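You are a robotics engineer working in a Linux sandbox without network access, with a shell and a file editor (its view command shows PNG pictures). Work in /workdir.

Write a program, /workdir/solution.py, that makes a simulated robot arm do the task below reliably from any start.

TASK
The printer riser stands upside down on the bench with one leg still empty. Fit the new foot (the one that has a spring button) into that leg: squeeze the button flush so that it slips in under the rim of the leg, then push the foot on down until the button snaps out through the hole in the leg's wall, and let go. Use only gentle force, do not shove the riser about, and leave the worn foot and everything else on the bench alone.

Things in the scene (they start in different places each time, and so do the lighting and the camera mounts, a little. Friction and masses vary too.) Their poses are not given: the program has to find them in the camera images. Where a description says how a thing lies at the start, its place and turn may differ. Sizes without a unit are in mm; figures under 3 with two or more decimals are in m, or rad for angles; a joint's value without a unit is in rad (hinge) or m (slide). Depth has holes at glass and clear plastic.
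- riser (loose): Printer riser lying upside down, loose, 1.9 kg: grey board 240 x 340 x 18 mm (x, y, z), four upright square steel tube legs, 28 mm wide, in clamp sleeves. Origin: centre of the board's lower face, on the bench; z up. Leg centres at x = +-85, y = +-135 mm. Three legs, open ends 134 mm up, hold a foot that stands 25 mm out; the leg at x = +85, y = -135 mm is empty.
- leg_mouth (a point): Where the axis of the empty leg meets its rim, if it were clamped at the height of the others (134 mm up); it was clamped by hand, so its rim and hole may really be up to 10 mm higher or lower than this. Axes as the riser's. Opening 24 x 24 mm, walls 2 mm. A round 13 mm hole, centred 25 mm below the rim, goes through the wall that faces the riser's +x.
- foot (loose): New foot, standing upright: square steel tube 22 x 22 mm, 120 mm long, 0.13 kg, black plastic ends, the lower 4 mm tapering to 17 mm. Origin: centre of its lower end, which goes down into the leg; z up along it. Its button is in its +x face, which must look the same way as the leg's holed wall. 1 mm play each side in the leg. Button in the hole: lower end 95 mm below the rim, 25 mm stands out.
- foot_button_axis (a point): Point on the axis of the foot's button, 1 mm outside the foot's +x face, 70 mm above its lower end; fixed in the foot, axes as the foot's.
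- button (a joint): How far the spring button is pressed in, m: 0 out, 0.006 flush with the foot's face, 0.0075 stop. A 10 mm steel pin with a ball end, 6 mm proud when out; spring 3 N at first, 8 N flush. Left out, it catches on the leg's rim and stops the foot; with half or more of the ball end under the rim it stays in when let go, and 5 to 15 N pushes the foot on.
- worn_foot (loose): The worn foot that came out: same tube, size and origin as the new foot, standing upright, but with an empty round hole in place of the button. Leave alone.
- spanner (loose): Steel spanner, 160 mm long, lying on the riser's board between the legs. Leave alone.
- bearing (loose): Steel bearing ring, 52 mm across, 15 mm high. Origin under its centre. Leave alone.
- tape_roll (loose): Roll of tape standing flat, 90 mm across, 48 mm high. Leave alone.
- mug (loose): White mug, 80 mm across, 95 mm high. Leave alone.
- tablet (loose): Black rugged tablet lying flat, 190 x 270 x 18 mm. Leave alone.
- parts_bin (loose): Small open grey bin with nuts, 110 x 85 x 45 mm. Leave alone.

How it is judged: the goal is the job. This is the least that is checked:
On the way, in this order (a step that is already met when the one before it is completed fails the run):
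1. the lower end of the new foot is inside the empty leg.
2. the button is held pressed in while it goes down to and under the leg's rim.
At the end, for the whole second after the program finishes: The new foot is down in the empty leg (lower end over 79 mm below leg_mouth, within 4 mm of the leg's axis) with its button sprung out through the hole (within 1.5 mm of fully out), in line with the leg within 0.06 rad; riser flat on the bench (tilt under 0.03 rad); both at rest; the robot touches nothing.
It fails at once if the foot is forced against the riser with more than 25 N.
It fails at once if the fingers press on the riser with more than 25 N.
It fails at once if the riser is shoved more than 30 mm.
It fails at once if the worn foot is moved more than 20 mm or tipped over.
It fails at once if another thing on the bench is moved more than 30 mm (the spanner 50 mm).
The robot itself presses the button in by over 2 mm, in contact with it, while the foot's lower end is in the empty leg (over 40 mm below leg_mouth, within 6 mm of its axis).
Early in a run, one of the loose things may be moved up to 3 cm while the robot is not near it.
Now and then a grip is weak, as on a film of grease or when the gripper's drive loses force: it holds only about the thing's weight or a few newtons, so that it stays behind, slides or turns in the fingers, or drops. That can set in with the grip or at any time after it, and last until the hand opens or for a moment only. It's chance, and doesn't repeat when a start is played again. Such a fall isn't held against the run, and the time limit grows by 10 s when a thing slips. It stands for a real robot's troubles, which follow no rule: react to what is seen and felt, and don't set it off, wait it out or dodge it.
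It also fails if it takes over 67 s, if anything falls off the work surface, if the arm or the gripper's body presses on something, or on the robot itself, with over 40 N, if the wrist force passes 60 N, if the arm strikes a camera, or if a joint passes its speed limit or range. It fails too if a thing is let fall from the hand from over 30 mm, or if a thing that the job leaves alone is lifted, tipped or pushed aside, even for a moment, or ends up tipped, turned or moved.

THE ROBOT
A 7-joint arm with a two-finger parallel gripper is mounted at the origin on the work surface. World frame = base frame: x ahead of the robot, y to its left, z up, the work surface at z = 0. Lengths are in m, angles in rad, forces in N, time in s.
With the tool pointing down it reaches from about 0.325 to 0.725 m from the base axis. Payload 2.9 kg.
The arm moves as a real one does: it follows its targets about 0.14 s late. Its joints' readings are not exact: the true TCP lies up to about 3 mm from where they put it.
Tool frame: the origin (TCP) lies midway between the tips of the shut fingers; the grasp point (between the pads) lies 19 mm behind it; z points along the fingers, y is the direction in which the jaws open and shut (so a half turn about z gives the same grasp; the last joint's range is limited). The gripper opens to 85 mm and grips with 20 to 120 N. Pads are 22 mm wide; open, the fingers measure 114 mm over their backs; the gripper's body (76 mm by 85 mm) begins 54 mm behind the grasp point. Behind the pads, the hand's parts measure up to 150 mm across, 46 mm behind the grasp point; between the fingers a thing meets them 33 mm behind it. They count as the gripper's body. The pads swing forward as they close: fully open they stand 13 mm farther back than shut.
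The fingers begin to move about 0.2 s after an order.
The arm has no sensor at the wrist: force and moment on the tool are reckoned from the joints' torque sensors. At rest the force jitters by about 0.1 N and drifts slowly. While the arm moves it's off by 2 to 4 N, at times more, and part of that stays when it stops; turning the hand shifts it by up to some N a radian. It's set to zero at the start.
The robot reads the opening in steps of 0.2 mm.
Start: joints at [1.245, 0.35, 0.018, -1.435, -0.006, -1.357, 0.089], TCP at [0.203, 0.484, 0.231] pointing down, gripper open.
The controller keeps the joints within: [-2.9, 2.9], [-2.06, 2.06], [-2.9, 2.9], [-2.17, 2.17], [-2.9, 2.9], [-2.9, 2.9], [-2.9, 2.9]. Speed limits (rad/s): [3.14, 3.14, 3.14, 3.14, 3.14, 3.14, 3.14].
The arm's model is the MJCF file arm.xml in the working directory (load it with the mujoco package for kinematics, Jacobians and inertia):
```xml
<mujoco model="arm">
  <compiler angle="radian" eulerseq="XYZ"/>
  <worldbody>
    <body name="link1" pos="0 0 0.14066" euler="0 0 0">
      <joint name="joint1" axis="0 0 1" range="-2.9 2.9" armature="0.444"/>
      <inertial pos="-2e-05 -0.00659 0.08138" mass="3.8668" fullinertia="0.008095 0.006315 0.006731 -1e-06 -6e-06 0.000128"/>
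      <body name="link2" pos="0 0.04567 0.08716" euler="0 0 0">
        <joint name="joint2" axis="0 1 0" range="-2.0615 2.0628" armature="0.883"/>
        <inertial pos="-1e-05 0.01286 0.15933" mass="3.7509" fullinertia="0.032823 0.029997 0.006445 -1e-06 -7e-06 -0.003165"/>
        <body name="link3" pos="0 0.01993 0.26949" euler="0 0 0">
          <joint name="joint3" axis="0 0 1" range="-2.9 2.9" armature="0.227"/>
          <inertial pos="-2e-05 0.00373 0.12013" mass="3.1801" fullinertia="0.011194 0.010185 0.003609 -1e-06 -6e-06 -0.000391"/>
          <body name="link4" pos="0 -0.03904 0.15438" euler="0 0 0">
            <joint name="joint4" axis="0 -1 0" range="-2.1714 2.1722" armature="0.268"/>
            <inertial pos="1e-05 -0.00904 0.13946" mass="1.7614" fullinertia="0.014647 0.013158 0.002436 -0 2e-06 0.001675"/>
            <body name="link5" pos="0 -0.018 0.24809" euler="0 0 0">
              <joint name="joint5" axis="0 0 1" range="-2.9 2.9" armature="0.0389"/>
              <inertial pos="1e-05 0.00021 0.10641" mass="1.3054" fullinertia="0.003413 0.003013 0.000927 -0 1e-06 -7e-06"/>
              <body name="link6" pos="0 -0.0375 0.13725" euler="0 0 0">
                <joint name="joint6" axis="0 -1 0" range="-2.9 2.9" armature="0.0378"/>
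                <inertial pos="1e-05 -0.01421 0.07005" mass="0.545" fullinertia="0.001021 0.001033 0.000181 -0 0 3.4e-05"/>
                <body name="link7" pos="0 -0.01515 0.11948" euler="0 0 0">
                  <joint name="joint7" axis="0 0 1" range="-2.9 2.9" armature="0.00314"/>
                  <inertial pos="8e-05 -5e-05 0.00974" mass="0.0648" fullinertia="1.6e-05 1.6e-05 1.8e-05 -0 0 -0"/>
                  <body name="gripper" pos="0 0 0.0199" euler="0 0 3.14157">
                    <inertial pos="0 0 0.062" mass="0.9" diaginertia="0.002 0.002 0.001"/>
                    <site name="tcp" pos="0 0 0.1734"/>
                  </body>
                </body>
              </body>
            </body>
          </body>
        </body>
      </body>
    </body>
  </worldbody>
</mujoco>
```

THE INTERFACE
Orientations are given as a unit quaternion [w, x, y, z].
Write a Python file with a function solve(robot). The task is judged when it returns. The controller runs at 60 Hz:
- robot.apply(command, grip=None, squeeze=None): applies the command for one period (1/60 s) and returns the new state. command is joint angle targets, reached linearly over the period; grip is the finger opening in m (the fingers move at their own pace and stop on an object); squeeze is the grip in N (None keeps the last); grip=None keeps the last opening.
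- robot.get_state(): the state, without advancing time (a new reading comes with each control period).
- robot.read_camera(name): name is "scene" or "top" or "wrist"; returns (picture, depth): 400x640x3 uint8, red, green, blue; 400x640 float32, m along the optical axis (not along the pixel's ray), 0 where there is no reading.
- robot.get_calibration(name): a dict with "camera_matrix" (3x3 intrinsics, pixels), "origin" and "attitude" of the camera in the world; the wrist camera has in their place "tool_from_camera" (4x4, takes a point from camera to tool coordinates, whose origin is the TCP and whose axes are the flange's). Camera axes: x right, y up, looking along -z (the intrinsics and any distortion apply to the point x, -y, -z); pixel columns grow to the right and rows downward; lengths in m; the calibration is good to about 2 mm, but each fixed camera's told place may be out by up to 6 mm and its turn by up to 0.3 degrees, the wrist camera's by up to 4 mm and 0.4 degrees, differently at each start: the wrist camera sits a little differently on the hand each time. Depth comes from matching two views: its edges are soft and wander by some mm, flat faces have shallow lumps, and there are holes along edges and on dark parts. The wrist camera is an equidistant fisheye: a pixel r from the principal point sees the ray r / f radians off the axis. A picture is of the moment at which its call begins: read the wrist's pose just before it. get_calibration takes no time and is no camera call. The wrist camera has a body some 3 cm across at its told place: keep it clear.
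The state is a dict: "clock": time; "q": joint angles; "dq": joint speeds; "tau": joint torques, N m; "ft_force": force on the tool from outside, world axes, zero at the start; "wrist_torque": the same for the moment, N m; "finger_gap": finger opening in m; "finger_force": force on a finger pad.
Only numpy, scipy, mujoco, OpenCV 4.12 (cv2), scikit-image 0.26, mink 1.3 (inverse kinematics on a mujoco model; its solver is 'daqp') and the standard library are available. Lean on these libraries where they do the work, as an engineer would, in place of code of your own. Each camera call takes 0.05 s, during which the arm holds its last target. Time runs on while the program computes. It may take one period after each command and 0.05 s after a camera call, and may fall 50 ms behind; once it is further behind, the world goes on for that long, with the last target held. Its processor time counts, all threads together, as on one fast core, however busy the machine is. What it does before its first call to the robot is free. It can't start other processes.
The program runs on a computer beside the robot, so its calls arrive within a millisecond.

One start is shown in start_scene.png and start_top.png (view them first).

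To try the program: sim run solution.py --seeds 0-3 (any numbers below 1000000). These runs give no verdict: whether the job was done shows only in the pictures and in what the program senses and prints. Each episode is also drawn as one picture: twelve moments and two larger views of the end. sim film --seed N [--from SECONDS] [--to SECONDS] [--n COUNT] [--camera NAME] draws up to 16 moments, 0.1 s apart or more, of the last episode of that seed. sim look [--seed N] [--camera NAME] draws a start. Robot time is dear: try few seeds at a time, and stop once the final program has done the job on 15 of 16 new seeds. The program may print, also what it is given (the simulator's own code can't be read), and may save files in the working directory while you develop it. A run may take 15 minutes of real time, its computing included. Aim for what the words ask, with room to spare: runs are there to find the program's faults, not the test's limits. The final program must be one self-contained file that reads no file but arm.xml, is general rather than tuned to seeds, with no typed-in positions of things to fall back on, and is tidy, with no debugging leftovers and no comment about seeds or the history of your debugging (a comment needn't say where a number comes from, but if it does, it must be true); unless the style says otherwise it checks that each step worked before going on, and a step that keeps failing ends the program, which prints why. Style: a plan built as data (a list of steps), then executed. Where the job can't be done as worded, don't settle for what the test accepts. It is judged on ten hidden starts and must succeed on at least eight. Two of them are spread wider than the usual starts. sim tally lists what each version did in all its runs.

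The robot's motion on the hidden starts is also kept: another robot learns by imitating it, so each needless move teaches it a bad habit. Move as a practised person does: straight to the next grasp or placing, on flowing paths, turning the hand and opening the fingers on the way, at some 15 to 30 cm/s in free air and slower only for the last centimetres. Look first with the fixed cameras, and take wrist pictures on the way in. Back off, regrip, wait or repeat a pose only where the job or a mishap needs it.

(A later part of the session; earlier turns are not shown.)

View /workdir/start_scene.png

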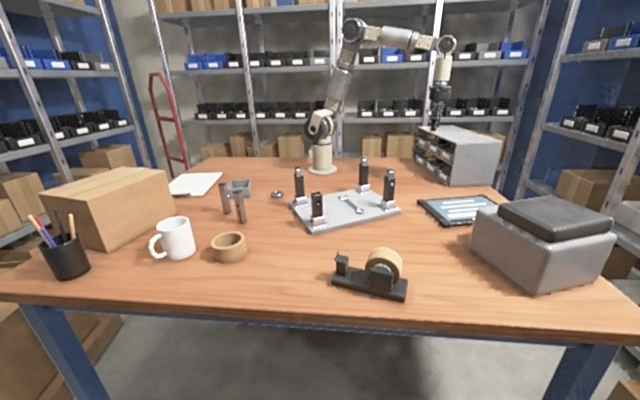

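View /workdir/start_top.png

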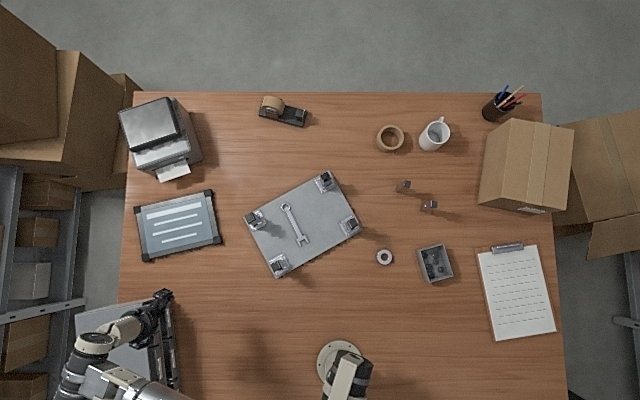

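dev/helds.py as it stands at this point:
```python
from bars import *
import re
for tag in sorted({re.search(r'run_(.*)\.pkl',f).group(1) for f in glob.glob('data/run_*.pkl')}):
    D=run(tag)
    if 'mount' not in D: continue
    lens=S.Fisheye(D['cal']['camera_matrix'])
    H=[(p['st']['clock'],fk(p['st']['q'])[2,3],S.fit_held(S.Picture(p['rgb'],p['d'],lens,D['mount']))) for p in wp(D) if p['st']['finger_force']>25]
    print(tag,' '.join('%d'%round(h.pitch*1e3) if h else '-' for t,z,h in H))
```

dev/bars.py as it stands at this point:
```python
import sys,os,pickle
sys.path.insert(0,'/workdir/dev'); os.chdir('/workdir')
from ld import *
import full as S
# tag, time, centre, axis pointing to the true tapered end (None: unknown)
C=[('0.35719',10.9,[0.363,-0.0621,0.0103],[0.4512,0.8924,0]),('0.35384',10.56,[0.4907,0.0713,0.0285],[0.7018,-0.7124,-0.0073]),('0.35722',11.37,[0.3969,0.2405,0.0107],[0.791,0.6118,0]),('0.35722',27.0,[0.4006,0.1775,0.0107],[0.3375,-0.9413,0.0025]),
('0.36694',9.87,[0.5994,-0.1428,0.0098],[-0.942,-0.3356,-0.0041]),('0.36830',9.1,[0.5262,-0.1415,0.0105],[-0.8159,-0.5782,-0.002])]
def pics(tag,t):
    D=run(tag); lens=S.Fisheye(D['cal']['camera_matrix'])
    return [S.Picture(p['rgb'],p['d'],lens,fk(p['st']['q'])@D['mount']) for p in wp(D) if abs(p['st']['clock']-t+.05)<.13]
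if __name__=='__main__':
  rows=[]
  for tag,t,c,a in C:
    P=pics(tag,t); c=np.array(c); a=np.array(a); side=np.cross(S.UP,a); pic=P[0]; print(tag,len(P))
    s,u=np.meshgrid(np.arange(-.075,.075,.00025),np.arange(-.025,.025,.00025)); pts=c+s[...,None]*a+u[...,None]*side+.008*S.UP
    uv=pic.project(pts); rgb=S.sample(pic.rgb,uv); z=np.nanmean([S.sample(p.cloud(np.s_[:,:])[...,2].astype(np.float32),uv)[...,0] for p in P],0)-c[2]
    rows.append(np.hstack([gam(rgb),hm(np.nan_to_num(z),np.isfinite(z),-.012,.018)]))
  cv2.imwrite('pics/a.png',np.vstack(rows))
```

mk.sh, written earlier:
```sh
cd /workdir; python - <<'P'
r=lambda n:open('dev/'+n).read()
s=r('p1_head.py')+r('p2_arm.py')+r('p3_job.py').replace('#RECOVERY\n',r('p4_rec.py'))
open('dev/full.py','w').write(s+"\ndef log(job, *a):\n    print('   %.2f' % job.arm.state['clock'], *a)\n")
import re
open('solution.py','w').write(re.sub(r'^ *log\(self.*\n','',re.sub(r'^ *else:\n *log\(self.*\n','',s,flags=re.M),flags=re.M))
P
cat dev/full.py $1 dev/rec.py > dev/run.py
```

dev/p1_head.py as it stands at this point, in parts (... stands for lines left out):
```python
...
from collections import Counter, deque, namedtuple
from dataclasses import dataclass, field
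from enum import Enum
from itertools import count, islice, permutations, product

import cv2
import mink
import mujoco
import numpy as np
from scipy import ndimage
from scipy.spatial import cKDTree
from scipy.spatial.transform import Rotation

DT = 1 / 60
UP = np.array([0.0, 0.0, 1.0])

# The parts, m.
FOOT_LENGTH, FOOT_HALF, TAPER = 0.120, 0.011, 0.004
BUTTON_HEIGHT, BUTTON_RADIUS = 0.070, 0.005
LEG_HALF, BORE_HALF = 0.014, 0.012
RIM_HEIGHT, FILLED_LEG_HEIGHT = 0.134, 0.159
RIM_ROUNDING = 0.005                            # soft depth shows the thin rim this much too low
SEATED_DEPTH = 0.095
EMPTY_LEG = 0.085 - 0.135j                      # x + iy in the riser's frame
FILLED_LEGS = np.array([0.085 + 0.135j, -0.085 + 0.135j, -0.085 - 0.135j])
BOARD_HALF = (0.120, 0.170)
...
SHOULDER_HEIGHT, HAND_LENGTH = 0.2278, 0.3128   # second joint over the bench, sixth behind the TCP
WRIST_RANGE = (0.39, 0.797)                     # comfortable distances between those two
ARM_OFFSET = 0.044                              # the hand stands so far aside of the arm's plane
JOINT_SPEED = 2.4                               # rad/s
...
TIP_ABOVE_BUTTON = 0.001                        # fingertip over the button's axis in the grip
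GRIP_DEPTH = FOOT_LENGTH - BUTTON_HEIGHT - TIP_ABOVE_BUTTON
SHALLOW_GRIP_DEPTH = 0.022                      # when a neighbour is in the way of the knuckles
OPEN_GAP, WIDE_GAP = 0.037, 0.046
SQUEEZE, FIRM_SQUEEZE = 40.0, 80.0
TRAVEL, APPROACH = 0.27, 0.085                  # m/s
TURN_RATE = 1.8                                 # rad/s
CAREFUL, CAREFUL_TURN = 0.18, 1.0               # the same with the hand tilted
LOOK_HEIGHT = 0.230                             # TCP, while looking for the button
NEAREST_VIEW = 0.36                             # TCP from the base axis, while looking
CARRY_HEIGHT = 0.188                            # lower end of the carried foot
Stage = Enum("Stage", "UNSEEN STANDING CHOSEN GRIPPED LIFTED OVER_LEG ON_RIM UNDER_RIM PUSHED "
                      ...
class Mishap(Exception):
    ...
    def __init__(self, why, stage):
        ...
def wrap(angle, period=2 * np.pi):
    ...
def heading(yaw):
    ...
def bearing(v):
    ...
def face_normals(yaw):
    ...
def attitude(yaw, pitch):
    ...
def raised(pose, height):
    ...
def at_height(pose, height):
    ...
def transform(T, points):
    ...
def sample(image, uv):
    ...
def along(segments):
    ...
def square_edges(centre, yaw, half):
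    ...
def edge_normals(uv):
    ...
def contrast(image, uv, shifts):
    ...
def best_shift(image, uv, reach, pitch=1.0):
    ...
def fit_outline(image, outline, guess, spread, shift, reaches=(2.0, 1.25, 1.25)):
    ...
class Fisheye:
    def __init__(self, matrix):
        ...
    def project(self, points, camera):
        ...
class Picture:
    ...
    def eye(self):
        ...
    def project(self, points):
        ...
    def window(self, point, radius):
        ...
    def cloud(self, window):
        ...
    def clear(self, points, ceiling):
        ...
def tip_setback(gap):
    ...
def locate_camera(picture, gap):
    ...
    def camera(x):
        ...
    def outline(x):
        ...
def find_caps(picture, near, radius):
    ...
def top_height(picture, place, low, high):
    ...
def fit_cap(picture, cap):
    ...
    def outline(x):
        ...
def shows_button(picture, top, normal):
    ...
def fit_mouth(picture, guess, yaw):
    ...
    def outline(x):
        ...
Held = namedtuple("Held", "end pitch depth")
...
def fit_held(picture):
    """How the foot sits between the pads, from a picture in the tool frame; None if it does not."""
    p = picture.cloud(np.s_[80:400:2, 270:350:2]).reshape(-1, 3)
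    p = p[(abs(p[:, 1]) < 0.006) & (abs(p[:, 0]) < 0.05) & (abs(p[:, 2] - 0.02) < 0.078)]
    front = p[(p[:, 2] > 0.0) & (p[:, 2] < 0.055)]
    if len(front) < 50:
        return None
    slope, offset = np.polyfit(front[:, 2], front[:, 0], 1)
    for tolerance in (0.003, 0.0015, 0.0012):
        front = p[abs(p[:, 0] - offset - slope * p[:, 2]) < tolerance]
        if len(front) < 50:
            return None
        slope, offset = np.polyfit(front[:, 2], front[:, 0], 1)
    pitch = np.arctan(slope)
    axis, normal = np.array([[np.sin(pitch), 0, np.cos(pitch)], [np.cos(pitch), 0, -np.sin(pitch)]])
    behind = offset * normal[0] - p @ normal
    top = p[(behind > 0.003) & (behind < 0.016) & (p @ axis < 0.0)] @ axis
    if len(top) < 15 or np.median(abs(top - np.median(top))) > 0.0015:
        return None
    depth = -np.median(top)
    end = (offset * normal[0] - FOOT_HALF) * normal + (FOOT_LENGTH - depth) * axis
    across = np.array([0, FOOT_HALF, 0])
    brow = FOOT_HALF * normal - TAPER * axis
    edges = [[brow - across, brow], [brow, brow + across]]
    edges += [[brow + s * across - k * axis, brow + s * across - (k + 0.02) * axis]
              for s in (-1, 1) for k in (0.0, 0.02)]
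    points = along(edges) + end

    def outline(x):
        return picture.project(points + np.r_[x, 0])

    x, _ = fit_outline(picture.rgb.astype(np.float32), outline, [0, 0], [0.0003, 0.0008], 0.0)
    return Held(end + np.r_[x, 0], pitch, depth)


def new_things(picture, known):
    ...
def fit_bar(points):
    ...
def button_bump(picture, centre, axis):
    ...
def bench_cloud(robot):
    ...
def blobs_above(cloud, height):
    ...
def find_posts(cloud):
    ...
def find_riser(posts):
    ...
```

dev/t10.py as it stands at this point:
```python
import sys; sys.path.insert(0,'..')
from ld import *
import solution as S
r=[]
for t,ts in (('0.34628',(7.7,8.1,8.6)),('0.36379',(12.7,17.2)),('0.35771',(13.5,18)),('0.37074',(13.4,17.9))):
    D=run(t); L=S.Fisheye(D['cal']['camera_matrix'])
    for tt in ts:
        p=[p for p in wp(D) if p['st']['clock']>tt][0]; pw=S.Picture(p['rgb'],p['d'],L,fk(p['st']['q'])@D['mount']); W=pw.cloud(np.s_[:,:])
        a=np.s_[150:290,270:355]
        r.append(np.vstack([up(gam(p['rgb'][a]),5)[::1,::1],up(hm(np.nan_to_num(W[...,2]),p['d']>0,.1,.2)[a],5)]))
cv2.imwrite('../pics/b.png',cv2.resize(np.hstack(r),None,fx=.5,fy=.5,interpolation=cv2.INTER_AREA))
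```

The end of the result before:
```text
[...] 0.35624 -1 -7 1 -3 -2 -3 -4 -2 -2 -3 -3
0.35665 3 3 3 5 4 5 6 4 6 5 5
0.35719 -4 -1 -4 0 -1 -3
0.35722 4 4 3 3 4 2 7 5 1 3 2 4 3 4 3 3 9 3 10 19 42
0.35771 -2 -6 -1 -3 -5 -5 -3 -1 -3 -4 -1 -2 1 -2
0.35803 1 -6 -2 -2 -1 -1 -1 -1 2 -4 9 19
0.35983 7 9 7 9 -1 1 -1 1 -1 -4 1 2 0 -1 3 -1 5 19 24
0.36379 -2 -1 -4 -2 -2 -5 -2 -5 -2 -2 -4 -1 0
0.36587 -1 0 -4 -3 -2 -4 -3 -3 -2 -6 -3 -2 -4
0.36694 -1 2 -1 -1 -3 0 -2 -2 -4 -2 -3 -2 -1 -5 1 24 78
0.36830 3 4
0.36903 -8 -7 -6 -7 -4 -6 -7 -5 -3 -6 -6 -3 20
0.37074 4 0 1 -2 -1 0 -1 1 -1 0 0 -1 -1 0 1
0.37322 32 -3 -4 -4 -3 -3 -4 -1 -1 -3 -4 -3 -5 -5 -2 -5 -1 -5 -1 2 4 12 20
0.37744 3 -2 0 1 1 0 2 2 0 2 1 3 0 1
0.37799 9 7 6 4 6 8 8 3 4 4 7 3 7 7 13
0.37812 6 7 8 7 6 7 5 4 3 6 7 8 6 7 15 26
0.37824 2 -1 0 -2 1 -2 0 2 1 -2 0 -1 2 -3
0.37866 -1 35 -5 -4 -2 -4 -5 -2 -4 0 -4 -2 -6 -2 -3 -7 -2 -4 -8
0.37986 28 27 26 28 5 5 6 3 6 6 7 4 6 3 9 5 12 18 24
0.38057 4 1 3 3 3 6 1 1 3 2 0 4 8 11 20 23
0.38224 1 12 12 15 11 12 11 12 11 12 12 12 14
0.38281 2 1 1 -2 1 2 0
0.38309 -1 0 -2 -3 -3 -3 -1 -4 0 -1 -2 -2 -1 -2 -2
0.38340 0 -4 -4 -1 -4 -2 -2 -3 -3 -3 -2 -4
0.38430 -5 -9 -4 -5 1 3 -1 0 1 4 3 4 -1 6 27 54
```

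```bash
cd /workdir && python - <<'E'
def sub(f,a,b):
    s=open(f).read(); assert s.count(a)==1,(f,a,s.count(a)); open(f,'w').write(s.replace(a,b))
h='dev/p1_head.py'
sub(h,'''    slope, offset = np.polyfit(front[:, 2], front[:, 0], 1)
    for tolerance in (0.003, 0.0015, 0.0012):''','''    slope, offset = siegelslopes(*front[::len(front) // 50, [0, 2]].T)
    for tolerance in (0.002, 0.0015, 0.0012):''')
sub(h,'from scipy.spatial.transform import Rotation\n','from scipy.spatial.transform import Rotation\nfrom scipy.stats import siegelslopes\n')
E
sh dev/mk.sh; cd dev; python helds.py; python - <<'E'
import numpy as np,time
from scipy.stats import siegelslopes
x=np.random.rand(99);y=np.random.rand(99)
for i in range(3):
    t=time.time(); siegelslopes(y,x); print(time.time()-t)
E
```

```text
0.34308 -7 -6 -6 -4 -5 -6 -5 -4 -5
0.34628 1 1 1 2 1 2 2 0 1 1 1 3 5 3 5
0.34734 3 1 1 6 0 4 3 6 6 2 7 8 8 7 6
0.35079 4 6 9 26 4 24 29 12 27 34 9 9 25 12 29 12
0.35325 3 1 3 1 3 1 2 2 3 3 3 3 3 2
0.35370 -3 -6 -3 -6 -4 -3 -3 -7 -6 -4 -4 -8 -6 -6 -3 -6
0.35384 2 3 2 6 3 5 6 7 6 5 5 5 3 5 4 3 4 7 5 6 5 8 18 31
0.35624 -1 -7 1 -3 -2 -3 -4 -2 -2 -3 -3
0.35665 3 3 3 5 4 4 6 4 6 5 5
0.35719 -5 -1 -4 0 -1 -4
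0.35722 3 4 3 3 3 2 7 5 1 3 2 4 3 4 3 3 6 3 6 16 44
0.35771 -2 -6 -1 -3 -5 -5 -3 -1 -3 -4 -1 -2 1 -2
0.35803 1 -6 -2 -2 -1 -1 -1 -2 0 -4 8 19
0.35983 7 9 7 9 -1 1 -1 1 -1 -4 1 2 0 -1 3 -2 -2 17 31
0.36379 -2 -1 -4 -2 -2 -5 -2 -5 -2 -2 -4 -1 0
0.36587 -1 -1 -4 -3 -3 -4 -3 -3 -3 -7 -3 -2 -4
0.36694 -1 1 -1 -1 -3 -1 -2 -2 -4 -2 -3 -2 -1 -5 1 9 91
0.36830 3 4
0.36903 -8 -7 -6 -7 -4 -6 -7 -5 -3 -6 -6 -3 -4
0.37074 4 0 1 -2 -1 0 -1 1 -1 0 0 -1 -1 0 0
0.37322 -4 -3 -4 -4 -4 -3 -4 -1 -2 -3 -4 -3 -5 -5 -2 -5 -1 -5 -1 0 1 11 22
0.37744 3 -2 -1 1 1 0 2 2 0 2 0 3 0 0
0.37799 9 7 6 4 6 8 8 2 4 4 7 3 7 6 9
0.37812 6 7 8 7 6 7 5 4 3 6 7 8 5 5 9 22
0.37824 2 -1 0 -2 1 -2 -1 2 1 -2 0 -1 2 -3
0.37866 -1 -2 -6 -6 -3 -5 -6 -2 -4 0 -4 -3 -6 -4 -3 -8 -3 -4 -9
0.37986 28 27 25 28 5 5 6 3 6 6 7 4 6 3 9 5 4 17 28
0.38057 4 1 3 2 3 5 1 1 3 2 0 4 7 4 19 29
0.38224 1 12 12 15 10 12 11 12 11 12 11 11 13
0.38281 2 1 1 -2 1 1 0
0.38309 -2 0 -2 -3 -3 -3 -1 -4 0 -2 -2 -3 -1 -2 -2
0.38340 0 -4 -4 -1 -4 -2 -2 -4 -3 -3 -2 -4
0.38430 -5 -9 -4 -5 1 2 -1 0 1 4 3 4 -2 4 3 65
0.0014336109161376953
0.0008995532989501953
0.0007653236389160156
```

```bash
cd /workdir/dev && python - <<'E'
from bars import *
ims=[]
for tag in('0.35079','0.37866'):
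    D=run(tag); lens=S.Fisheye(D['cal']['camera_matrix'])
    for p in [p for p in wp(D) if p['st']['finger_force']>25][3:7]:
        pic=S.Picture(p['rgb'],p['d'],lens,D['mount']); q=pic.cloud(np.s_[80:400:2,270:350:2]).reshape(-1,3)
        q=q[(abs(q[:,1])<.006)&(abs(q[:,0])<.05)&(abs(q[:,2]-.02)<.078)]
        im=np.full((500,300,3),255,np.uint8)
        for x,y,z in q: cv2.circle(im,(int(100+x*8000),int(130+z*3600)),1,(0,0,0))
        h=S.fit_held(pic); cv2.putText(im,'%.3f'%h.pitch,(2,12),0,.5,(0,0,255)); ims.append(im)
cv2.imwrite('pics/b.png',np.vstack([np.hstack(ims[:4]),np.hstack(ims[4:])]))
E
```

View /workdir/pics/b.png

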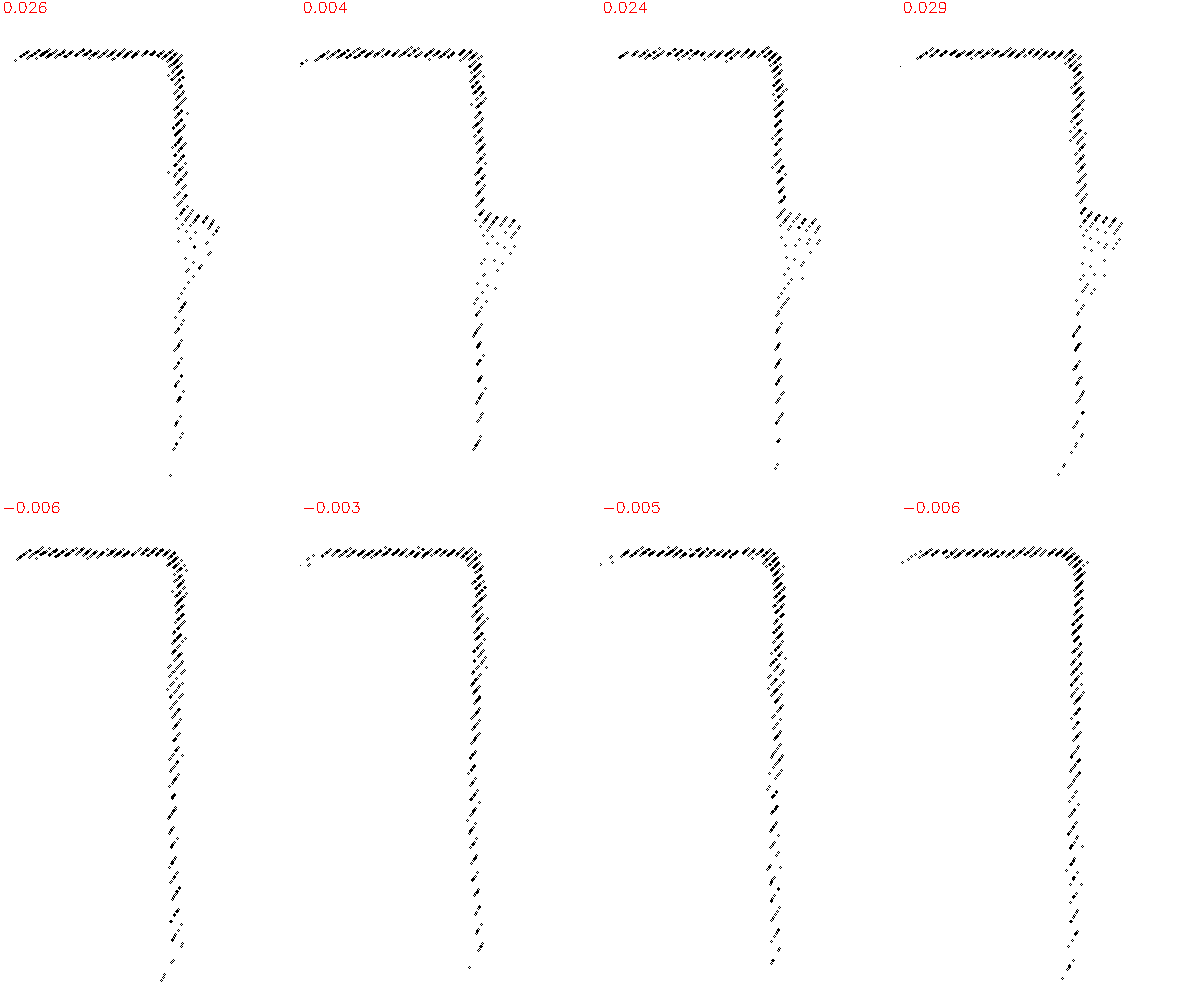

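```bash
cd /workdir && python - <<'E'
def sub(f,a,b):
    s=open(f).read(); assert s.count(a)==1,(f,a,s.count(a)); open(f,'w').write(s.replace(a,b))
h='dev/p1_head.py'
sub(h,'''    front = p[(p[:, 2] > 0.0) & (p[:, 2] < 0.055)]
    if len(front) < 50:
        return None
    slope, offset = siegelslopes(*front[::len(front) // 50, [0, 2]].T)
    for tolerance in (0.002, 0.0015, 0.0012):''','''    slices = [p[abs(p[:, 2] - z) < 0.0025] for z in np.arange(-0.0125, 0.066, 0.005)]
    spine = np.array([np.median(points, axis=0) for points in slices if len(points)])
    if len(spine) < 10:
        return None
    slope, offset = siegelslopes(spine[:, 0], spine[:, 2])
    for tolerance in (0.0015, 0.0012, 0.001):''')
E
sh dev/mk.sh; cd dev; python helds.py
```

```text
0.34308 -7 -7 -7 -4 -5 -7 -6 -5 -5
0.34628 0 0 1 2 1 1 2 -1 1 1 1 3 5 2 4
0.34734 3 0 0 5 -1 4 3 5 6 1 7 7 8 6 5
0.35079 4 4 4 2 4 3 4 3 4 6 5 5 8 5 8 7
0.35325 3 1 3 1 3 0 2 2 3 3 2 2 3 2
0.35370 -4 -6 -4 -6 -4 -4 -3 -7 -6 -4 -4 -8 -6 -7 -3 -7
0.35384 0 3 2 7 3 4 6 7 5 4 4 5 3 5 4 3 4 6 5 4 2 4 13 24
0.35624 -1 -7 0 -4 -3 -2 -5 -3 -2 -4 -4
0.35665 3 3 3 5 4 4 6 3 6 4 4
0.35719 -5 -1 -4 0 -1 -4
0.35722 3 3 2 2 3 1 6 4 1 2 2 4 3 3 3 3 5 2 5 12 28
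0.35771 -3 -7 -1 -3 -5 -6 -4 -2 -4 -4 -2 -3 1 -3
0.35803 0 -7 -3 -3 -2 -1 -2 -2 -2 -5 1 19
0.35983 6 8 7 8 -3 0 -2 1 -3 -5 1 1 -1 -3 2 -3 -4 3 23
0.36379 -3 -2 -5 -2 -2 -6 -2 -5 -3 -3 -5 -2 -1
0.36587 -1 -1 -5 -4 -3 -4 -3 -4 -3 -7 -5 -2 -5
0.36694 -1 1 -3 -1 -3 -1 -2 -2 -5 -2 -3 -3 -1 -5 0 -3 50
0.36830 3 2
0.36903 -8 -7 -7 -7 -4 -6 -7 -5 -4 -7 -7 -3 -4
0.37074 3 -1 0 -3 -2 -1 -2 0 -2 -1 -1 -2 -2 -1 -1
0.37322 -5 -3 -4 -4 -4 -4 -4 -1 -2 -4 -4 -3 -6 -6 -3 -6 -2 -6 -4 -2 -4 3 20
0.37744 2 -3 -1 0 1 0 1 2 -1 0 0 3 0 0
0.37799 8 6 5 4 5 7 8 2 3 4 6 3 5 5 7
0.37812 4 7 7 7 6 6 5 4 3 7 7 7 5 5 8 5
0.37824 1 -1 0 -2 0 -2 -1 1 -1 -2 0 -1 2 -3
0.37866 -1 -3 -7 -7 -4 -5 -7 -2 -4 -1 -5 -4 -7 -5 -3 -9 -4 -6 -10
0.37986 28 27 25 27 4 5 6 3 5 6 6 4 5 3 9 5 3 16 24
0.38057 4 1 3 2 2 5 0 1 3 2 0 4 4 2 18 23
0.38224 1 11 10 15 10 12 10 11 11 11 11 11 12
0.38281 1 0 0 -2 1 1 0
0.38309 -2 0 -3 -4 -3 -4 -2 -5 -1 -2 -2 -2 -2 -2 -2
0.38340 0 -4 -4 -2 -5 -2 -3 -4 -3 -3 -2 -5
0.38430 -6 -9 -5 -6 0 2 -1 0 1 3 3 2 -2 4 3 42
```

```bash
cd /workdir/dev && cat > kin.py <<'E'
from bars import *
from multiprocessing import Pool
cal=pickle.load(open('data/bset.pkl','rb'))[0]
class Stop(Exception): pass
def trial(seed):
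    g=np.random.default_rng(seed); pol=lambda r,a:np.array([r*np.cos(a),r*np.sin(a),0])
    while 1:
        f=pol(g.uniform(.39,.72),g.uniform(-1,0))+.12*S.UP; m=pol(g.uniform(.35,.725),g.uniform(-.4,1.0))+g.uniform(.124,.144)*S.UP
        if np.linalg.norm(f-m)>.11: break
    arm=S.Arm(); job=S.Job(arm); rec=dict(v=0,e=0,q3=0,end=0)
    class R:
        q=np.array([1.245,.35,.018,-1.435,-.006,-1.357,.089])
        def st(s): return dict(q=s.q,ft_force=np.zeros(3),finger_gap=.0216,finger_force=40,clock=0)
        get_state=st
        def get_calibration(s,n): return cal
        def apply(s,c,*a):
            rec['v']=max(rec['v'],abs(c-s.q).max()*60); s.q=c.copy(); rec['q3']=max(rec['q3'],abs(c[2]))
            rec['e']=max(rec['e'],np.linalg.norm(fk(c)[:3,3]-arm.pose[:3])); return s.st()
    arm.connect(R()); job.mouth=m; job.leg_yaw=g.uniform(-np.pi,np.pi); job.clutter=np.zeros((0,3))
    job.foot=S.Foot(f,g.uniform(-np.pi,np.pi),np.array([2.,0,0,0])); job.feet=[job.foot]
    arm.route((job.viewpoint(f),S.TRAVEL)); arm.wait_for(lambda:np.linalg.norm(arm.pose[:2]-f[:2])<.25,5)
    turn,depth=job.choose_grip(); job.foot.top=f+pol(.03,g.uniform(0,7))*(np.hypot(*f[:2])<.69)*(np.hypot(*f[:2])>.41); goal=job.grip_at(turn,depth)
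    def err():
        T=arm.hand(); rec['end']=max(rec['end'],np.linalg.norm(T[:3,3]-arm.pose[:3]),.1*np.linalg.norm(T[:3,:3]-S.attitude(*arm.pose[3:])))
    arm.route((S.raised(goal,depth+.05),S.TRAVEL),(goal,S.APPROACH)); arm.finish(); err()
    job.grip_turn,job.grip_pose,job.held=turn,goal,S.Held(np.array([0,0,.12-depth]),0.,depth)
    job.watch_held=lambda:None; job.lift()
    S.fit_mouth=lambda p,a,b:(a,b); S.log=lambda *a:None; job.carry(); arm.finish(); err()
    arm.route((job.over_leg(-.07),.05)); arm.finish(); err()
    return seed,np.hypot(*f[:2]),np.hypot(*m[:2]),depth,rec['v'],rec['e']*1e3,rec['q3'],rec['end']*1e3
if __name__=='__main__':
    A=np.array(Pool(os.cpu_count()).map(trial,range(400))); np.set_printoptions(precision=3)
    print('shallow',(A[:,3]<.03).mean(),'max',A[:,4:].max(0)); print(A[(A[:,5]>3)|(A[:,6]>.2)|(A[:,7]>.5)])
E
OMP_NUM_THREADS=1 OPENBLAS_NUM_THREADS=1 python kin.py
```

```text
shallow 0.015 max [ 2.4   44.351  0.47   0.   ]
[[ 25.      0.443   0.431   0.049   2.4    44.351   0.47    0.   ]
 [136.      0.432   0.394   0.049   2.4    25.106   0.405   0.   ]
 [142.      0.397   0.593   0.049   2.4     9.836   0.269   0.   ]
 [156.      0.436   0.386   0.049   2.4    43.961   0.47    0.   ]
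 [168.      0.479   0.656   0.049   2.4     3.951   0.191   0.   ]
 [195.      0.401   0.644   0.049   2.4    19.39    0.361   0.   ]
 [204.      0.457   0.452   0.049   2.4     8.914   0.256   0.   ]
 [295.      0.437   0.711   0.049   2.4    22.998   0.389   0.   ]
 [309.      0.467   0.719   0.049   2.4     3.624   0.18    0.   ]
 [380.      0.462   0.599   0.049   2.4    18.993   0.357   0.   ]]
```

```bash
cd /workdir/dev && sed "s/rec\['e'\]=max(rec\['e'\],np.linalg.norm(fk(c)\[:3,3\]-arm.pose\[:3\]));/LOG.append(np.r_[c,arm.pose,S.last_joint(arm.pose[3],arm.pose),1e3*np.linalg.norm(fk(c)[:3,3]-arm.pose[:3])]);/; /^if __name__/,\$d" kin.py > kin2.py; cat >> kin2.py <<'E'
for s in (25,195,380):
    LOG=[]; trial(s); L=np.array(LOG); print(s); print(L[::14].round(2))
E
python kin2.py
```

```text
25
[[ 1.26  0.35  0.   -1.43 -0.   -1.36  0.08  0.2   0.48  0.23  1.17  0.    0.08  0.  ]
 [ 1.25  0.32 -0.   -1.47  0.   -1.35  0.11  0.2   0.47  0.23  1.14  0.    0.11  0.  ]
 [ 1.21  0.21 -0.   -1.62  0.   -1.31  0.23  0.2   0.41  0.23  0.98  0.    0.23  0.  ]
 [ 1.16  0.08 -0.   -1.77  0.   -1.29  0.34  0.2   0.35  0.23  0.81  0.    0.34  0.  ]
 [ 1.08 -0.05 -0.   -1.9  -0.   -1.29  0.44  0.2   0.29  0.23  0.64  0.    0.44  0.  ]
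 [ 0.99 -0.17 -0.   -2.01 -0.   -1.3   0.52  0.2   0.23  0.23  0.47  0.    0.51  0.  ]
 [ 0.85 -0.28 -0.   -2.09 -0.   -1.33  0.55  0.2   0.16  0.23  0.3   0.    0.55  0.  ]
 [ 0.83 -0.37 -0.12 -2.14 -0.04 -1.37  0.6   0.2   0.1   0.23  0.13  0.    0.53  0.03]
 [ 1.23 -0.51 -0.47 -2.14 -0.22 -1.47  0.88  0.2   0.04  0.23 -0.05  0.    0.44  2.  ]
 [ 0.92 -0.52 -0.47 -2.14 -0.22 -1.48  0.75  0.2  -0.03  0.23 -0.22  0.    0.3   2.68]
 [ 0.46 -0.44 -0.35 -2.14 -0.15 -1.42  0.49  0.2  -0.09  0.23 -0.39  0.    0.17 20.86]
 [-0.1  -0.36 -0.13 -2.13 -0.05 -1.37  0.24  0.2  -0.15  0.23 -0.56  0.    0.09 44.35]
 [-0.65 -0.18 -0.   -2.03 -0.   -1.28  0.13  0.21 -0.21  0.22 -0.78  0.    0.13  0.  ]
 [-0.75 -0.03 -0.   -1.95 -0.   -1.22  0.3   0.22 -0.27  0.21 -1.05  0.    0.29  0.  ]
 [-0.83  0.12 -0.   -1.84  0.   -1.18  0.5   0.24 -0.33  0.19 -1.33  0.    0.5   0.  ]
 [-0.88  0.25 -0.   -1.73  0.   -1.16  0.69  0.26 -0.38  0.17 -1.57  0.    0.69  0.  ]
 [-0.89  0.29  0.   -1.73 -0.   -1.12  0.73  0.26 -0.39  0.15 -1.63  0.    0.73  0.  ]
 [-0.89  0.32  0.   -1.76 -0.   -1.07  0.73  0.26 -0.39  0.13 -1.63  0.    0.73  0.  ]
 [-0.89  0.34  0.   -1.78 -0.   -1.02  0.73  0.26 -0.39  0.11 -1.63  0.    0.73  0.  ]
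 [-0.89  0.37  0.   -1.81 -0.   -0.97  0.73  0.26 -0.39  0.09 -1.63  0.    0.73  0.  ]
 [-0.89  0.39  0.   -1.83 -0.   -0.92  0.73  0.26 -0.39  0.07 -1.63  0.    0.73  0.  ]
 [-0.89  0.4   0.   -1.83  0.   -0.92  0.73  0.26 -0.39  0.07 -1.63  0.    0.73  0.  ]
 [-0.89  0.37  0.   -1.81 -0.   -0.96  0.73  0.26 -0.39  0.09 -1.63  0.    0.73  0.  ]
 [-0.89  0.32  0.   -1.76 -0.   -1.07  0.73  0.26 -0.39  0.13 -1.63  0.    0.73  0.  ]
 [-0.89  0.27  0.   -1.69 -0.   -1.19  0.73  0.26 -0.39  0.18 -1.63  0.    0.73  0.  ]
 [-0.86  0.21  0.   -1.64 -0.   -1.3   0.71  0.27 -0.38  0.23 -1.57  0.    0.71  0.  ]
 [-0.76  0.13  0.   -1.64 -0.   -1.37  0.67  0.28 -0.33  0.26 -1.43  0.    0.67  0.  ]
 [-0.62  0.07  0.   -1.71 -0.   -1.36  0.63  0.31 -0.27  0.26 -1.25  0.    0.63  0.  ]
 [-0.46  0.03  0.   -1.76 -0.   -1.35  0.6   0.33 -0.21  0.25 -1.07  0.    0.6   0.  ]
 [-0.3   0.01  0.   -1.78 -0.   -1.35  0.59  0.35 -0.16  0.25 -0.89  0.    0.58  0.  ]
 [-0.14  0.02  0.   -1.78 -0.   -1.34  0.57  0.37 -0.1   0.25 -0.71  0.    0.57  0.  ]
 [-0.01  0.04  0.   -1.77 -0.   -1.34  0.54  0.39 -0.05  0.25 -0.55  0.    0.54  0.  ]
 [ 0.1   0.07  0.   -1.74 -0.   -1.33  0.52  0.41 -0.01  0.25 -0.42  0.    0.52  0.  ]
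 [ 0.14  0.09  0.   -1.72 -0.   -1.33  0.5   0.42  0.02  0.24 -0.36  0.    0.5   0.  ]
 [ 0.16  0.11  0.   -1.72 -0.   -1.31  0.52  0.42  0.02  0.24 -0.36  0.    0.52  0.  ]
 [ 0.2   0.13  0.   -1.73 -0.   -1.29  0.55  0.42  0.04  0.23 -0.36  0.    0.55  0.  ]
 [ 0.22  0.15  0.   -1.74 -0.   -1.26  0.57  0.43  0.05  0.22 -0.36  0.    0.57  0.  ]
 [ 0.22  0.16  0.   -1.76 -0.   -1.23  0.58  0.43  0.05  0.2  -0.36  0.    0.57  0.  ]
 [ 0.22  0.16 -0.   -1.76  0.   -1.22  0.58  0.43  0.05  0.2  -0.36  0.    0.57  0.  ]
 [ 0.22  0.16  0.   -1.77 -0.   -1.21  0.58  0.43  0.05  0.2  -0.36  0.    0.57  0.  ]
 [ 0.22  0.17  0.   -1.79 -0.   -1.18  0.58  0.43  0.05  0.19 -0.36  0.    0.57  0.  ]
 [ 0.22  0.18  0.   -1.81 -0.   -1.15  0.58  0.43  0.05  0.17 -0.36  0.    0.57  0.  ]
 [ 0.22  0.2   0.   -1.83 -0.   -1.12  0.58  0.43  0.05  0.16 -0.36  0.    0.57  0.  ]
 [ 0.22  0.21  0.   -1.85 -0.   -1.09  0.58  0.43  0.05  0.15 -0.36  0.    0.57  0.  ]
 [ 0.22  0.22  0.   -1.86 -0.   -1.06  0.58  0.43  0.05  0.14 -0.36  0.    0.57  0.  ]
 [ 0.22  0.24  0.   -1.88 -0.   -1.03  0.58  0.43  0.05  0.13 -0.36  0.    0.57  0.  ]]
195
[[ 1.26  0.35  0.   -1.43 -0.   -1.36  0.08  0.2   0.48  0.23  1.17  0.    0.08  0.  ]
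 [ 1.25  0.32 -0.   -1.47  0.   -1.35  0.11  0.2   0.47  0.23  1.14  0.    0.11  0.  ]
 [ 1.21  0.21 -0.   -1.62  0.   -1.31  0.22  0.2   0.41  0.23  0.98  0.    0.22  0.  ]
 [ 1.15  0.08 -0.   -1.77  0.   -1.29  0.34  0.21  0.35  0.23  0.81  0.    0.34  0.  ]
 [ 1.07 -0.04 -0.   -1.9  -0.   -1.29  0.43  0.21  0.29  0.23  0.64  0.    0.43  0.  ]
 [ 0.97 -0.16 -0.   -2.   -0.   -1.3   0.5   0.21  0.23  0.23  0.47  0.    0.5   0.  ]
 [ 0.83 -0.27 -0.   -2.08 -0.   -1.33  0.53  0.21  0.16  0.23  0.3   0.    0.52  0.  ]
 [ 0.63 -0.36 -0.   -2.14 -0.   -1.36  0.5   0.21  0.1   0.23  0.13  0.    0.5   0.  ]
 [ 0.86 -0.42 -0.3  -2.14 -0.12 -1.4   0.64  0.21  0.04  0.23 -0.04  0.    0.42  0.12]
 [ 0.58 -0.42 -0.31 -2.14 -0.13 -1.4   0.53  0.21 -0.03  0.23 -0.21  0.    0.29  0.83]
 [ 0.02 -0.37 -0.1  -2.14 -0.04 -1.37  0.27  0.22 -0.09  0.23 -0.38  0.    0.18 17.9 ]
 [-0.44 -0.26  0.   -2.1   0.   -1.3   0.06  0.22 -0.15  0.22 -0.5   0.    0.06  0.  ]
 [-0.6  -0.13  0.   -2.05  0.   -1.23 -0.09  0.23 -0.21  0.2  -0.51  0.   -0.09  0.  ]
 [-0.73  0.01  0.   -1.97 -0.   -1.16 -0.21  0.24 -0.27  0.19 -0.52  0.   -0.21  0.  ]
 [-0.8   0.12  0.   -1.91 -0.   -1.12 -0.28  0.24 -0.31  0.17 -0.53  0.   -0.28  0.  ]
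 [-0.81  0.15  0.   -1.93 -0.   -1.06 -0.28  0.24 -0.32  0.15 -0.53  0.   -0.28  0.  ]
 [-0.81  0.17  0.   -1.96 -0.   -1.01 -0.28  0.24 -0.32  0.13 -0.53  0.   -0.28  0.  ]
 [-0.81  0.2   0.   -1.99 -0.   -0.95 -0.28  0.24 -0.32  0.11 -0.53  0.   -0.28  0.  ]
 [-0.81  0.23  0.   -2.01 -0.   -0.9  -0.28  0.24 -0.32  0.09 -0.53  0.   -0.28  0.  ]
 [-0.81  0.26  0.   -2.03 -0.   -0.86 -0.28  0.24 -0.32  0.07 -0.53  0.   -0.28  0.  ]
 [-0.81  0.26  0.   -2.03 -0.   -0.85 -0.28  0.24 -0.32  0.07 -0.53  0.   -0.28  0.  ]
 [-0.81  0.22  0.   -2.   -0.   -0.92 -0.28  0.24 -0.32  0.1  -0.53  0.   -0.28  0.  ]
 [-0.81  0.15  0.   -1.94 -0.   -1.05 -0.28  0.24 -0.32  0.14 -0.53  0.   -0.28  0.  ]
 [-0.81  0.1   0.   -1.86 -0.   -1.18 -0.28  0.25 -0.32  0.19 -0.53  0.   -0.28  0.  ]
 [-0.74  0.07  0.   -1.77 -0.   -1.3  -0.22  0.27 -0.3   0.24 -0.53  0.   -0.22  0.  ]
 [-0.61  0.07  0.   -1.71 -0.   -1.36 -0.09  0.31 -0.27  0.26 -0.52  0.   -0.09  0.  ]
 [-0.47  0.11  0.   -1.67 -0.   -1.37  0.05  0.36 -0.23  0.26 -0.52  0.    0.05  0.  ]
 [-0.34  0.16  0.   -1.6  -0.   -1.37  0.17  0.41 -0.19  0.26 -0.51  0.    0.17  0.  ]
 [-0.23  0.24  0.   -1.52 -0.   -1.39  0.28  0.46 -0.15  0.26 -0.51  0.    0.28  0.  ]
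 [-0.14  0.32  0.   -1.4  -0.   -1.42  0.37  0.5  -0.11  0.26 -0.51  0.    0.37  0.  ]
 [-0.06  0.42  0.   -1.27 -0.   -1.45  0.44  0.55 -0.08  0.26 -0.5   0.    0.44  0.  ]
 [-0.01  0.51  0.   -1.14 -0.   -1.5   0.49  0.59 -0.05  0.26 -0.5   0.    0.49  0.  ]
 [ 0.03  0.58  0.   -1.02 -0.   -1.54  0.53  0.62 -0.02  0.26 -0.5   0.    0.53  0.  ]
 [ 0.04  0.6   0.   -0.99 -0.   -1.55  0.54  0.63 -0.02  0.26 -0.5   0.    0.54  0.  ]
 [ 0.06  0.62  0.   -0.98 -0.   -1.54  0.56  0.63 -0.    0.25 -0.5   0.    0.56  0.  ]
 [ 0.08  0.64  0.   -0.97 -0.   -1.52  0.58  0.64  0.01  0.24 -0.5   0.    0.58  0.  ]
 [ 0.09  0.65  0.   -0.99 -0.   -1.5   0.59  0.64  0.01  0.22 -0.5   0.    0.59  0.  ]
 [ 0.09  0.66 -0.   -1.01  0.   -1.47  0.59  0.64  0.01  0.21 -0.5   0.    0.59  0.  ]
 [ 0.09  0.66 -0.   -1.01  0.   -1.47  0.59  0.64  0.01  0.21 -0.5   0.    0.59  0.  ]
 [ 0.09  0.66  0.   -1.03 -0.   -1.45  0.59  0.64  0.01  0.21 -0.5   0.    0.59  0.  ]
 [ 0.09  0.66  0.   -1.05 -0.   -1.43  0.59  0.64  0.01  0.19 -0.5   0.    0.59  0.  ]
 [ 0.09  0.67  0.   -1.07 -0.   -1.4   0.59  0.64  0.01  0.18 -0.5   0.    0.59  0.  ]
 [ 0.09  0.67  0.   -1.1  -0.   -1.37  0.59  0.64  0.01  0.17 -0.5   0.    0.59  0.  ]
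 [ 0.09  0.68  0.   -1.12 -0.   -1.35  0.59  0.64  0.01  0.16 -0.5   0.    0.59  0.  ]
 [ 0.09  0.69  0.   -1.13 -0.   -1.32  0.59  0.64  0.01  0.15 -0.5   0.    0.59  0.  ]
 [ 0.09  0.69 -0.   -1.15  0.   -1.3   0.59  0.64  0.01  0.14 -0.5   0.    0.59  0.  ]]
380
[[ 1.26  0.35  0.   -1.43 -0.   -1.36  0.08  0.2   0.48  0.23  1.17  0.    0.08  0.  ]
 [ 1.25  0.32 -0.   -1.47  0.   -1.35  0.11  0.2   0.47  0.23  1.14  0.    0.11  0.  ]
 [ 1.21  0.21 -0.   -1.62  0.   -1.31  0.22  0.2   0.41  0.23  0.99  0.    0.22  0.  ]
 [ 1.15  0.08 -0.   -1.77  0.   -1.29  0.33  0.21  0.35  0.23  0.82  0.    0.33  0.  ]
 [ 1.07 -0.04 -0.   -1.9  -0.   -1.29  0.42  0.21  0.29  0.23  0.65  0.    0.42  0.  ]
 [ 0.97 -0.16 -0.   -2.   -0.   -1.3   0.48  0.21  0.23  0.23  0.49  0.    0.48  0.  ]
 [ 0.83 -0.27 -0.   -2.08 -0.   -1.33  0.51  0.21  0.16  0.23  0.32  0.    0.51  0.  ]
 [ 0.63 -0.35 -0.   -2.14 -0.   -1.36  0.48  0.21  0.1   0.23  0.15  0.    0.48  0.  ]
 [ 0.85 -0.42 -0.3  -2.14 -0.12 -1.4   0.61  0.21  0.04  0.23 -0.02  0.    0.39  0.12]
 [ 0.58 -0.42 -0.31 -2.14 -0.13 -1.4   0.49  0.21 -0.03  0.23 -0.18  0.    0.26  0.78]
 [ 0.02 -0.37 -0.1  -2.14 -0.04 -1.37  0.24  0.22 -0.09  0.23 -0.35  0.    0.14 17.67]
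 [-0.45 -0.27 -0.   -2.08 -0.   -1.33  0.07  0.22 -0.15  0.23 -0.52  0.    0.07  0.  ]
 [-0.6  -0.17  0.   -2.02  0.   -1.29 -0.1   0.22 -0.21  0.23 -0.5   0.   -0.1   0.  ]
 [-0.66 -0.09 -0.   -1.98  0.   -1.25 -0.54  0.23 -0.24  0.22 -0.12  0.   -0.54  0.  ]
 [-0.71 -0.    0.   -1.93  0.   -1.22 -1.01  0.25 -0.27  0.21  0.3   0.   -1.01  0.  ]
 [-0.74  0.08  0.   -1.87 -0.   -1.19 -1.47  0.26 -0.3   0.2   0.72  0.   -1.47  0.  ]
 [-0.78  0.16  0.   -1.81 -0.   -1.17 -1.92  0.27 -0.33  0.18  1.14  0.   -1.92  0.  ]
 [-0.8   0.24  0.   -1.75 -0.   -1.16 -2.35  0.28 -0.36  0.17  1.55  0.   -2.35  0.  ]
 [-0.81  0.28  0.   -1.73 -0.   -1.13 -2.53  0.29 -0.37  0.16  1.72  0.   -2.53  0.  ]
 [-0.81  0.3   0.   -1.76 -0.   -1.08 -2.53  0.29 -0.37  0.14  1.72  0.   -2.53  0.  ]
 [-0.81  0.32  0.   -1.79 -0.   -1.03 -2.53  0.29 -0.37  0.12  1.72  0.   -2.53  0.  ]
 [-0.81  0.35  0.   -1.81 -0.   -0.98 -2.53  0.29 -0.37  0.1   1.72  0.   -2.53  0.  ]
 [-0.81  0.38  0.   -1.83 -0.   -0.93 -2.53  0.29 -0.37  0.08  1.72  0.   -2.53  0.  ]
 [-0.81  0.39  0.   -1.84  0.   -0.91 -2.53  0.29 -0.37  0.07  1.72  0.   -2.53  0.  ]
 [-0.81  0.38  0.   -1.83 -0.   -0.93 -2.53  0.29 -0.37  0.08  1.72  0.   -2.53  0.  ]
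 [-0.81  0.32  0.   -1.79 -0.   -1.03 -2.53  0.29 -0.37  0.12  1.72  0.   -2.53  0.  ]
 [-0.81  0.27  0.   -1.72 -0.   -1.15 -2.53  0.29 -0.37  0.17  1.72  0.   -2.53  0.  ]
 [-0.8   0.21  0.   -1.66 -0.   -1.26 -2.49  0.29 -0.36  0.21  1.7   0.   -2.49  0.  ]
 [-0.72  0.12  0.   -1.66 -0.   -1.35 -2.33  0.29 -0.32  0.25  1.61  0.   -2.33  0.  ]
 [-0.6   0.03  0.   -1.74 -0.   -1.36 -2.08  0.3  -0.26  0.26  1.48  0.   -2.08  0.  ]
 [-0.44 -0.04  0.   -1.82  0.   -1.36 -1.79  0.31 -0.19  0.26  1.34  0.   -1.79  0.  ]
 [-0.27 -0.1   0.   -1.87  0.   -1.37 -1.48  0.31 -0.13  0.26  1.21  0.   -1.48  0.  ]
 [-0.08 -0.13  0.   -1.9   0.   -1.37 -1.15  0.32 -0.07  0.26  1.07  0.   -1.15  0.  ]
 [ 0.12 -0.13  0.   -1.9   0.   -1.37 -0.82  0.32 -0.01  0.26  0.93  0.   -0.82  0.  ]
 [ 0.3  -0.11  0.   -1.88  0.   -1.37 -0.5   0.33  0.06  0.26  0.8   0.   -0.5   0.  ]
 [ 0.46 -0.05  0.   -1.83 -0.   -1.36 -0.2   0.34  0.12  0.26  0.66  0.   -0.2   0.  ]
 [ 0.6   0.02  0.   -1.76 -0.   -1.36  0.07  0.34  0.18  0.26  0.53  0.    0.07  0.  ]
 [ 0.71  0.11  0.   -1.66 -0.   -1.37  0.32  0.35  0.24  0.26  0.39  0.    0.32  0.  ]
 [ 0.8   0.21  0.   -1.54 -0.   -1.39  0.55  0.36  0.31  0.26  0.25  0.    0.55  0.  ]
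 [ 0.87  0.31  0.   -1.42 -0.   -1.41  0.73  0.36  0.36  0.26  0.14  0.    0.73  0.  ]
 [ 0.92  0.4   0.   -1.3  -0.   -1.45  0.88  0.37  0.41  0.26  0.04  0.    0.88  0.  ]
 [ 0.94  0.45  0.   -1.22 -0.   -1.47  0.96  0.37  0.43  0.26 -0.02  0.    0.96  0.  ]
 [ 0.95  0.47  0.   -1.21 -0.   -1.47  0.98  0.37  0.44  0.25 -0.02  0.    0.97  0.  ]
 [ 0.97  0.5   0.   -1.18 -0.   -1.46  0.99  0.37  0.46  0.24 -0.02  0.    0.99  0.  ]
 [ 0.98  0.53  0.   -1.17 -0.   -1.44  1.    0.37  0.47  0.23 -0.02  0.    1.    0.  ]
 [ 0.98  0.54  0.   -1.19 -0.   -1.41  1.    0.37  0.47  0.22 -0.02  0.    1.    0.  ]
 [ 0.98  0.54 -0.   -1.2   0.   -1.4   1.    0.37  0.47  0.21 -0.02  0.    1.    0.  ]
 [ 0.98  0.54  0.   -1.21 -0.   -1.4   1.    0.37  0.47  0.21 -0.02  0.    1.    0.  ]
 [ 0.98  0.54  0.   -1.23 -0.   -1.37  1.    0.37  0.47  0.2  -0.02  0.    1.    0.  ]
 [ 0.98  0.55  0.   -1.25 -0.   -1.34  1.    0.37  0.47  0.19 -0.02  0.    1.    0.  ]
 [ 0.98  0.56  0.   -1.27 -0.   -1.31  1.    0.37  0.47  0.18 -0.02  0.    1.    0.  ]
 [ 0.98  0.57  0.   -1.29 -0.   -1.29  1.    0.37  0.47  0.17 -0.02  0.    1.    0.  ]
 [ 0.98  0.57  0.   -1.31 -0.   -1.26  1.    0.37  0.47  0.15 -0.02  0.    1.    0.  ]
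 [ 0.98  0.58  0.   -1.32 -0.   -1.24  1.    0.37  0.47  0.14 -0.02  0.    1.    0.  ]]
```

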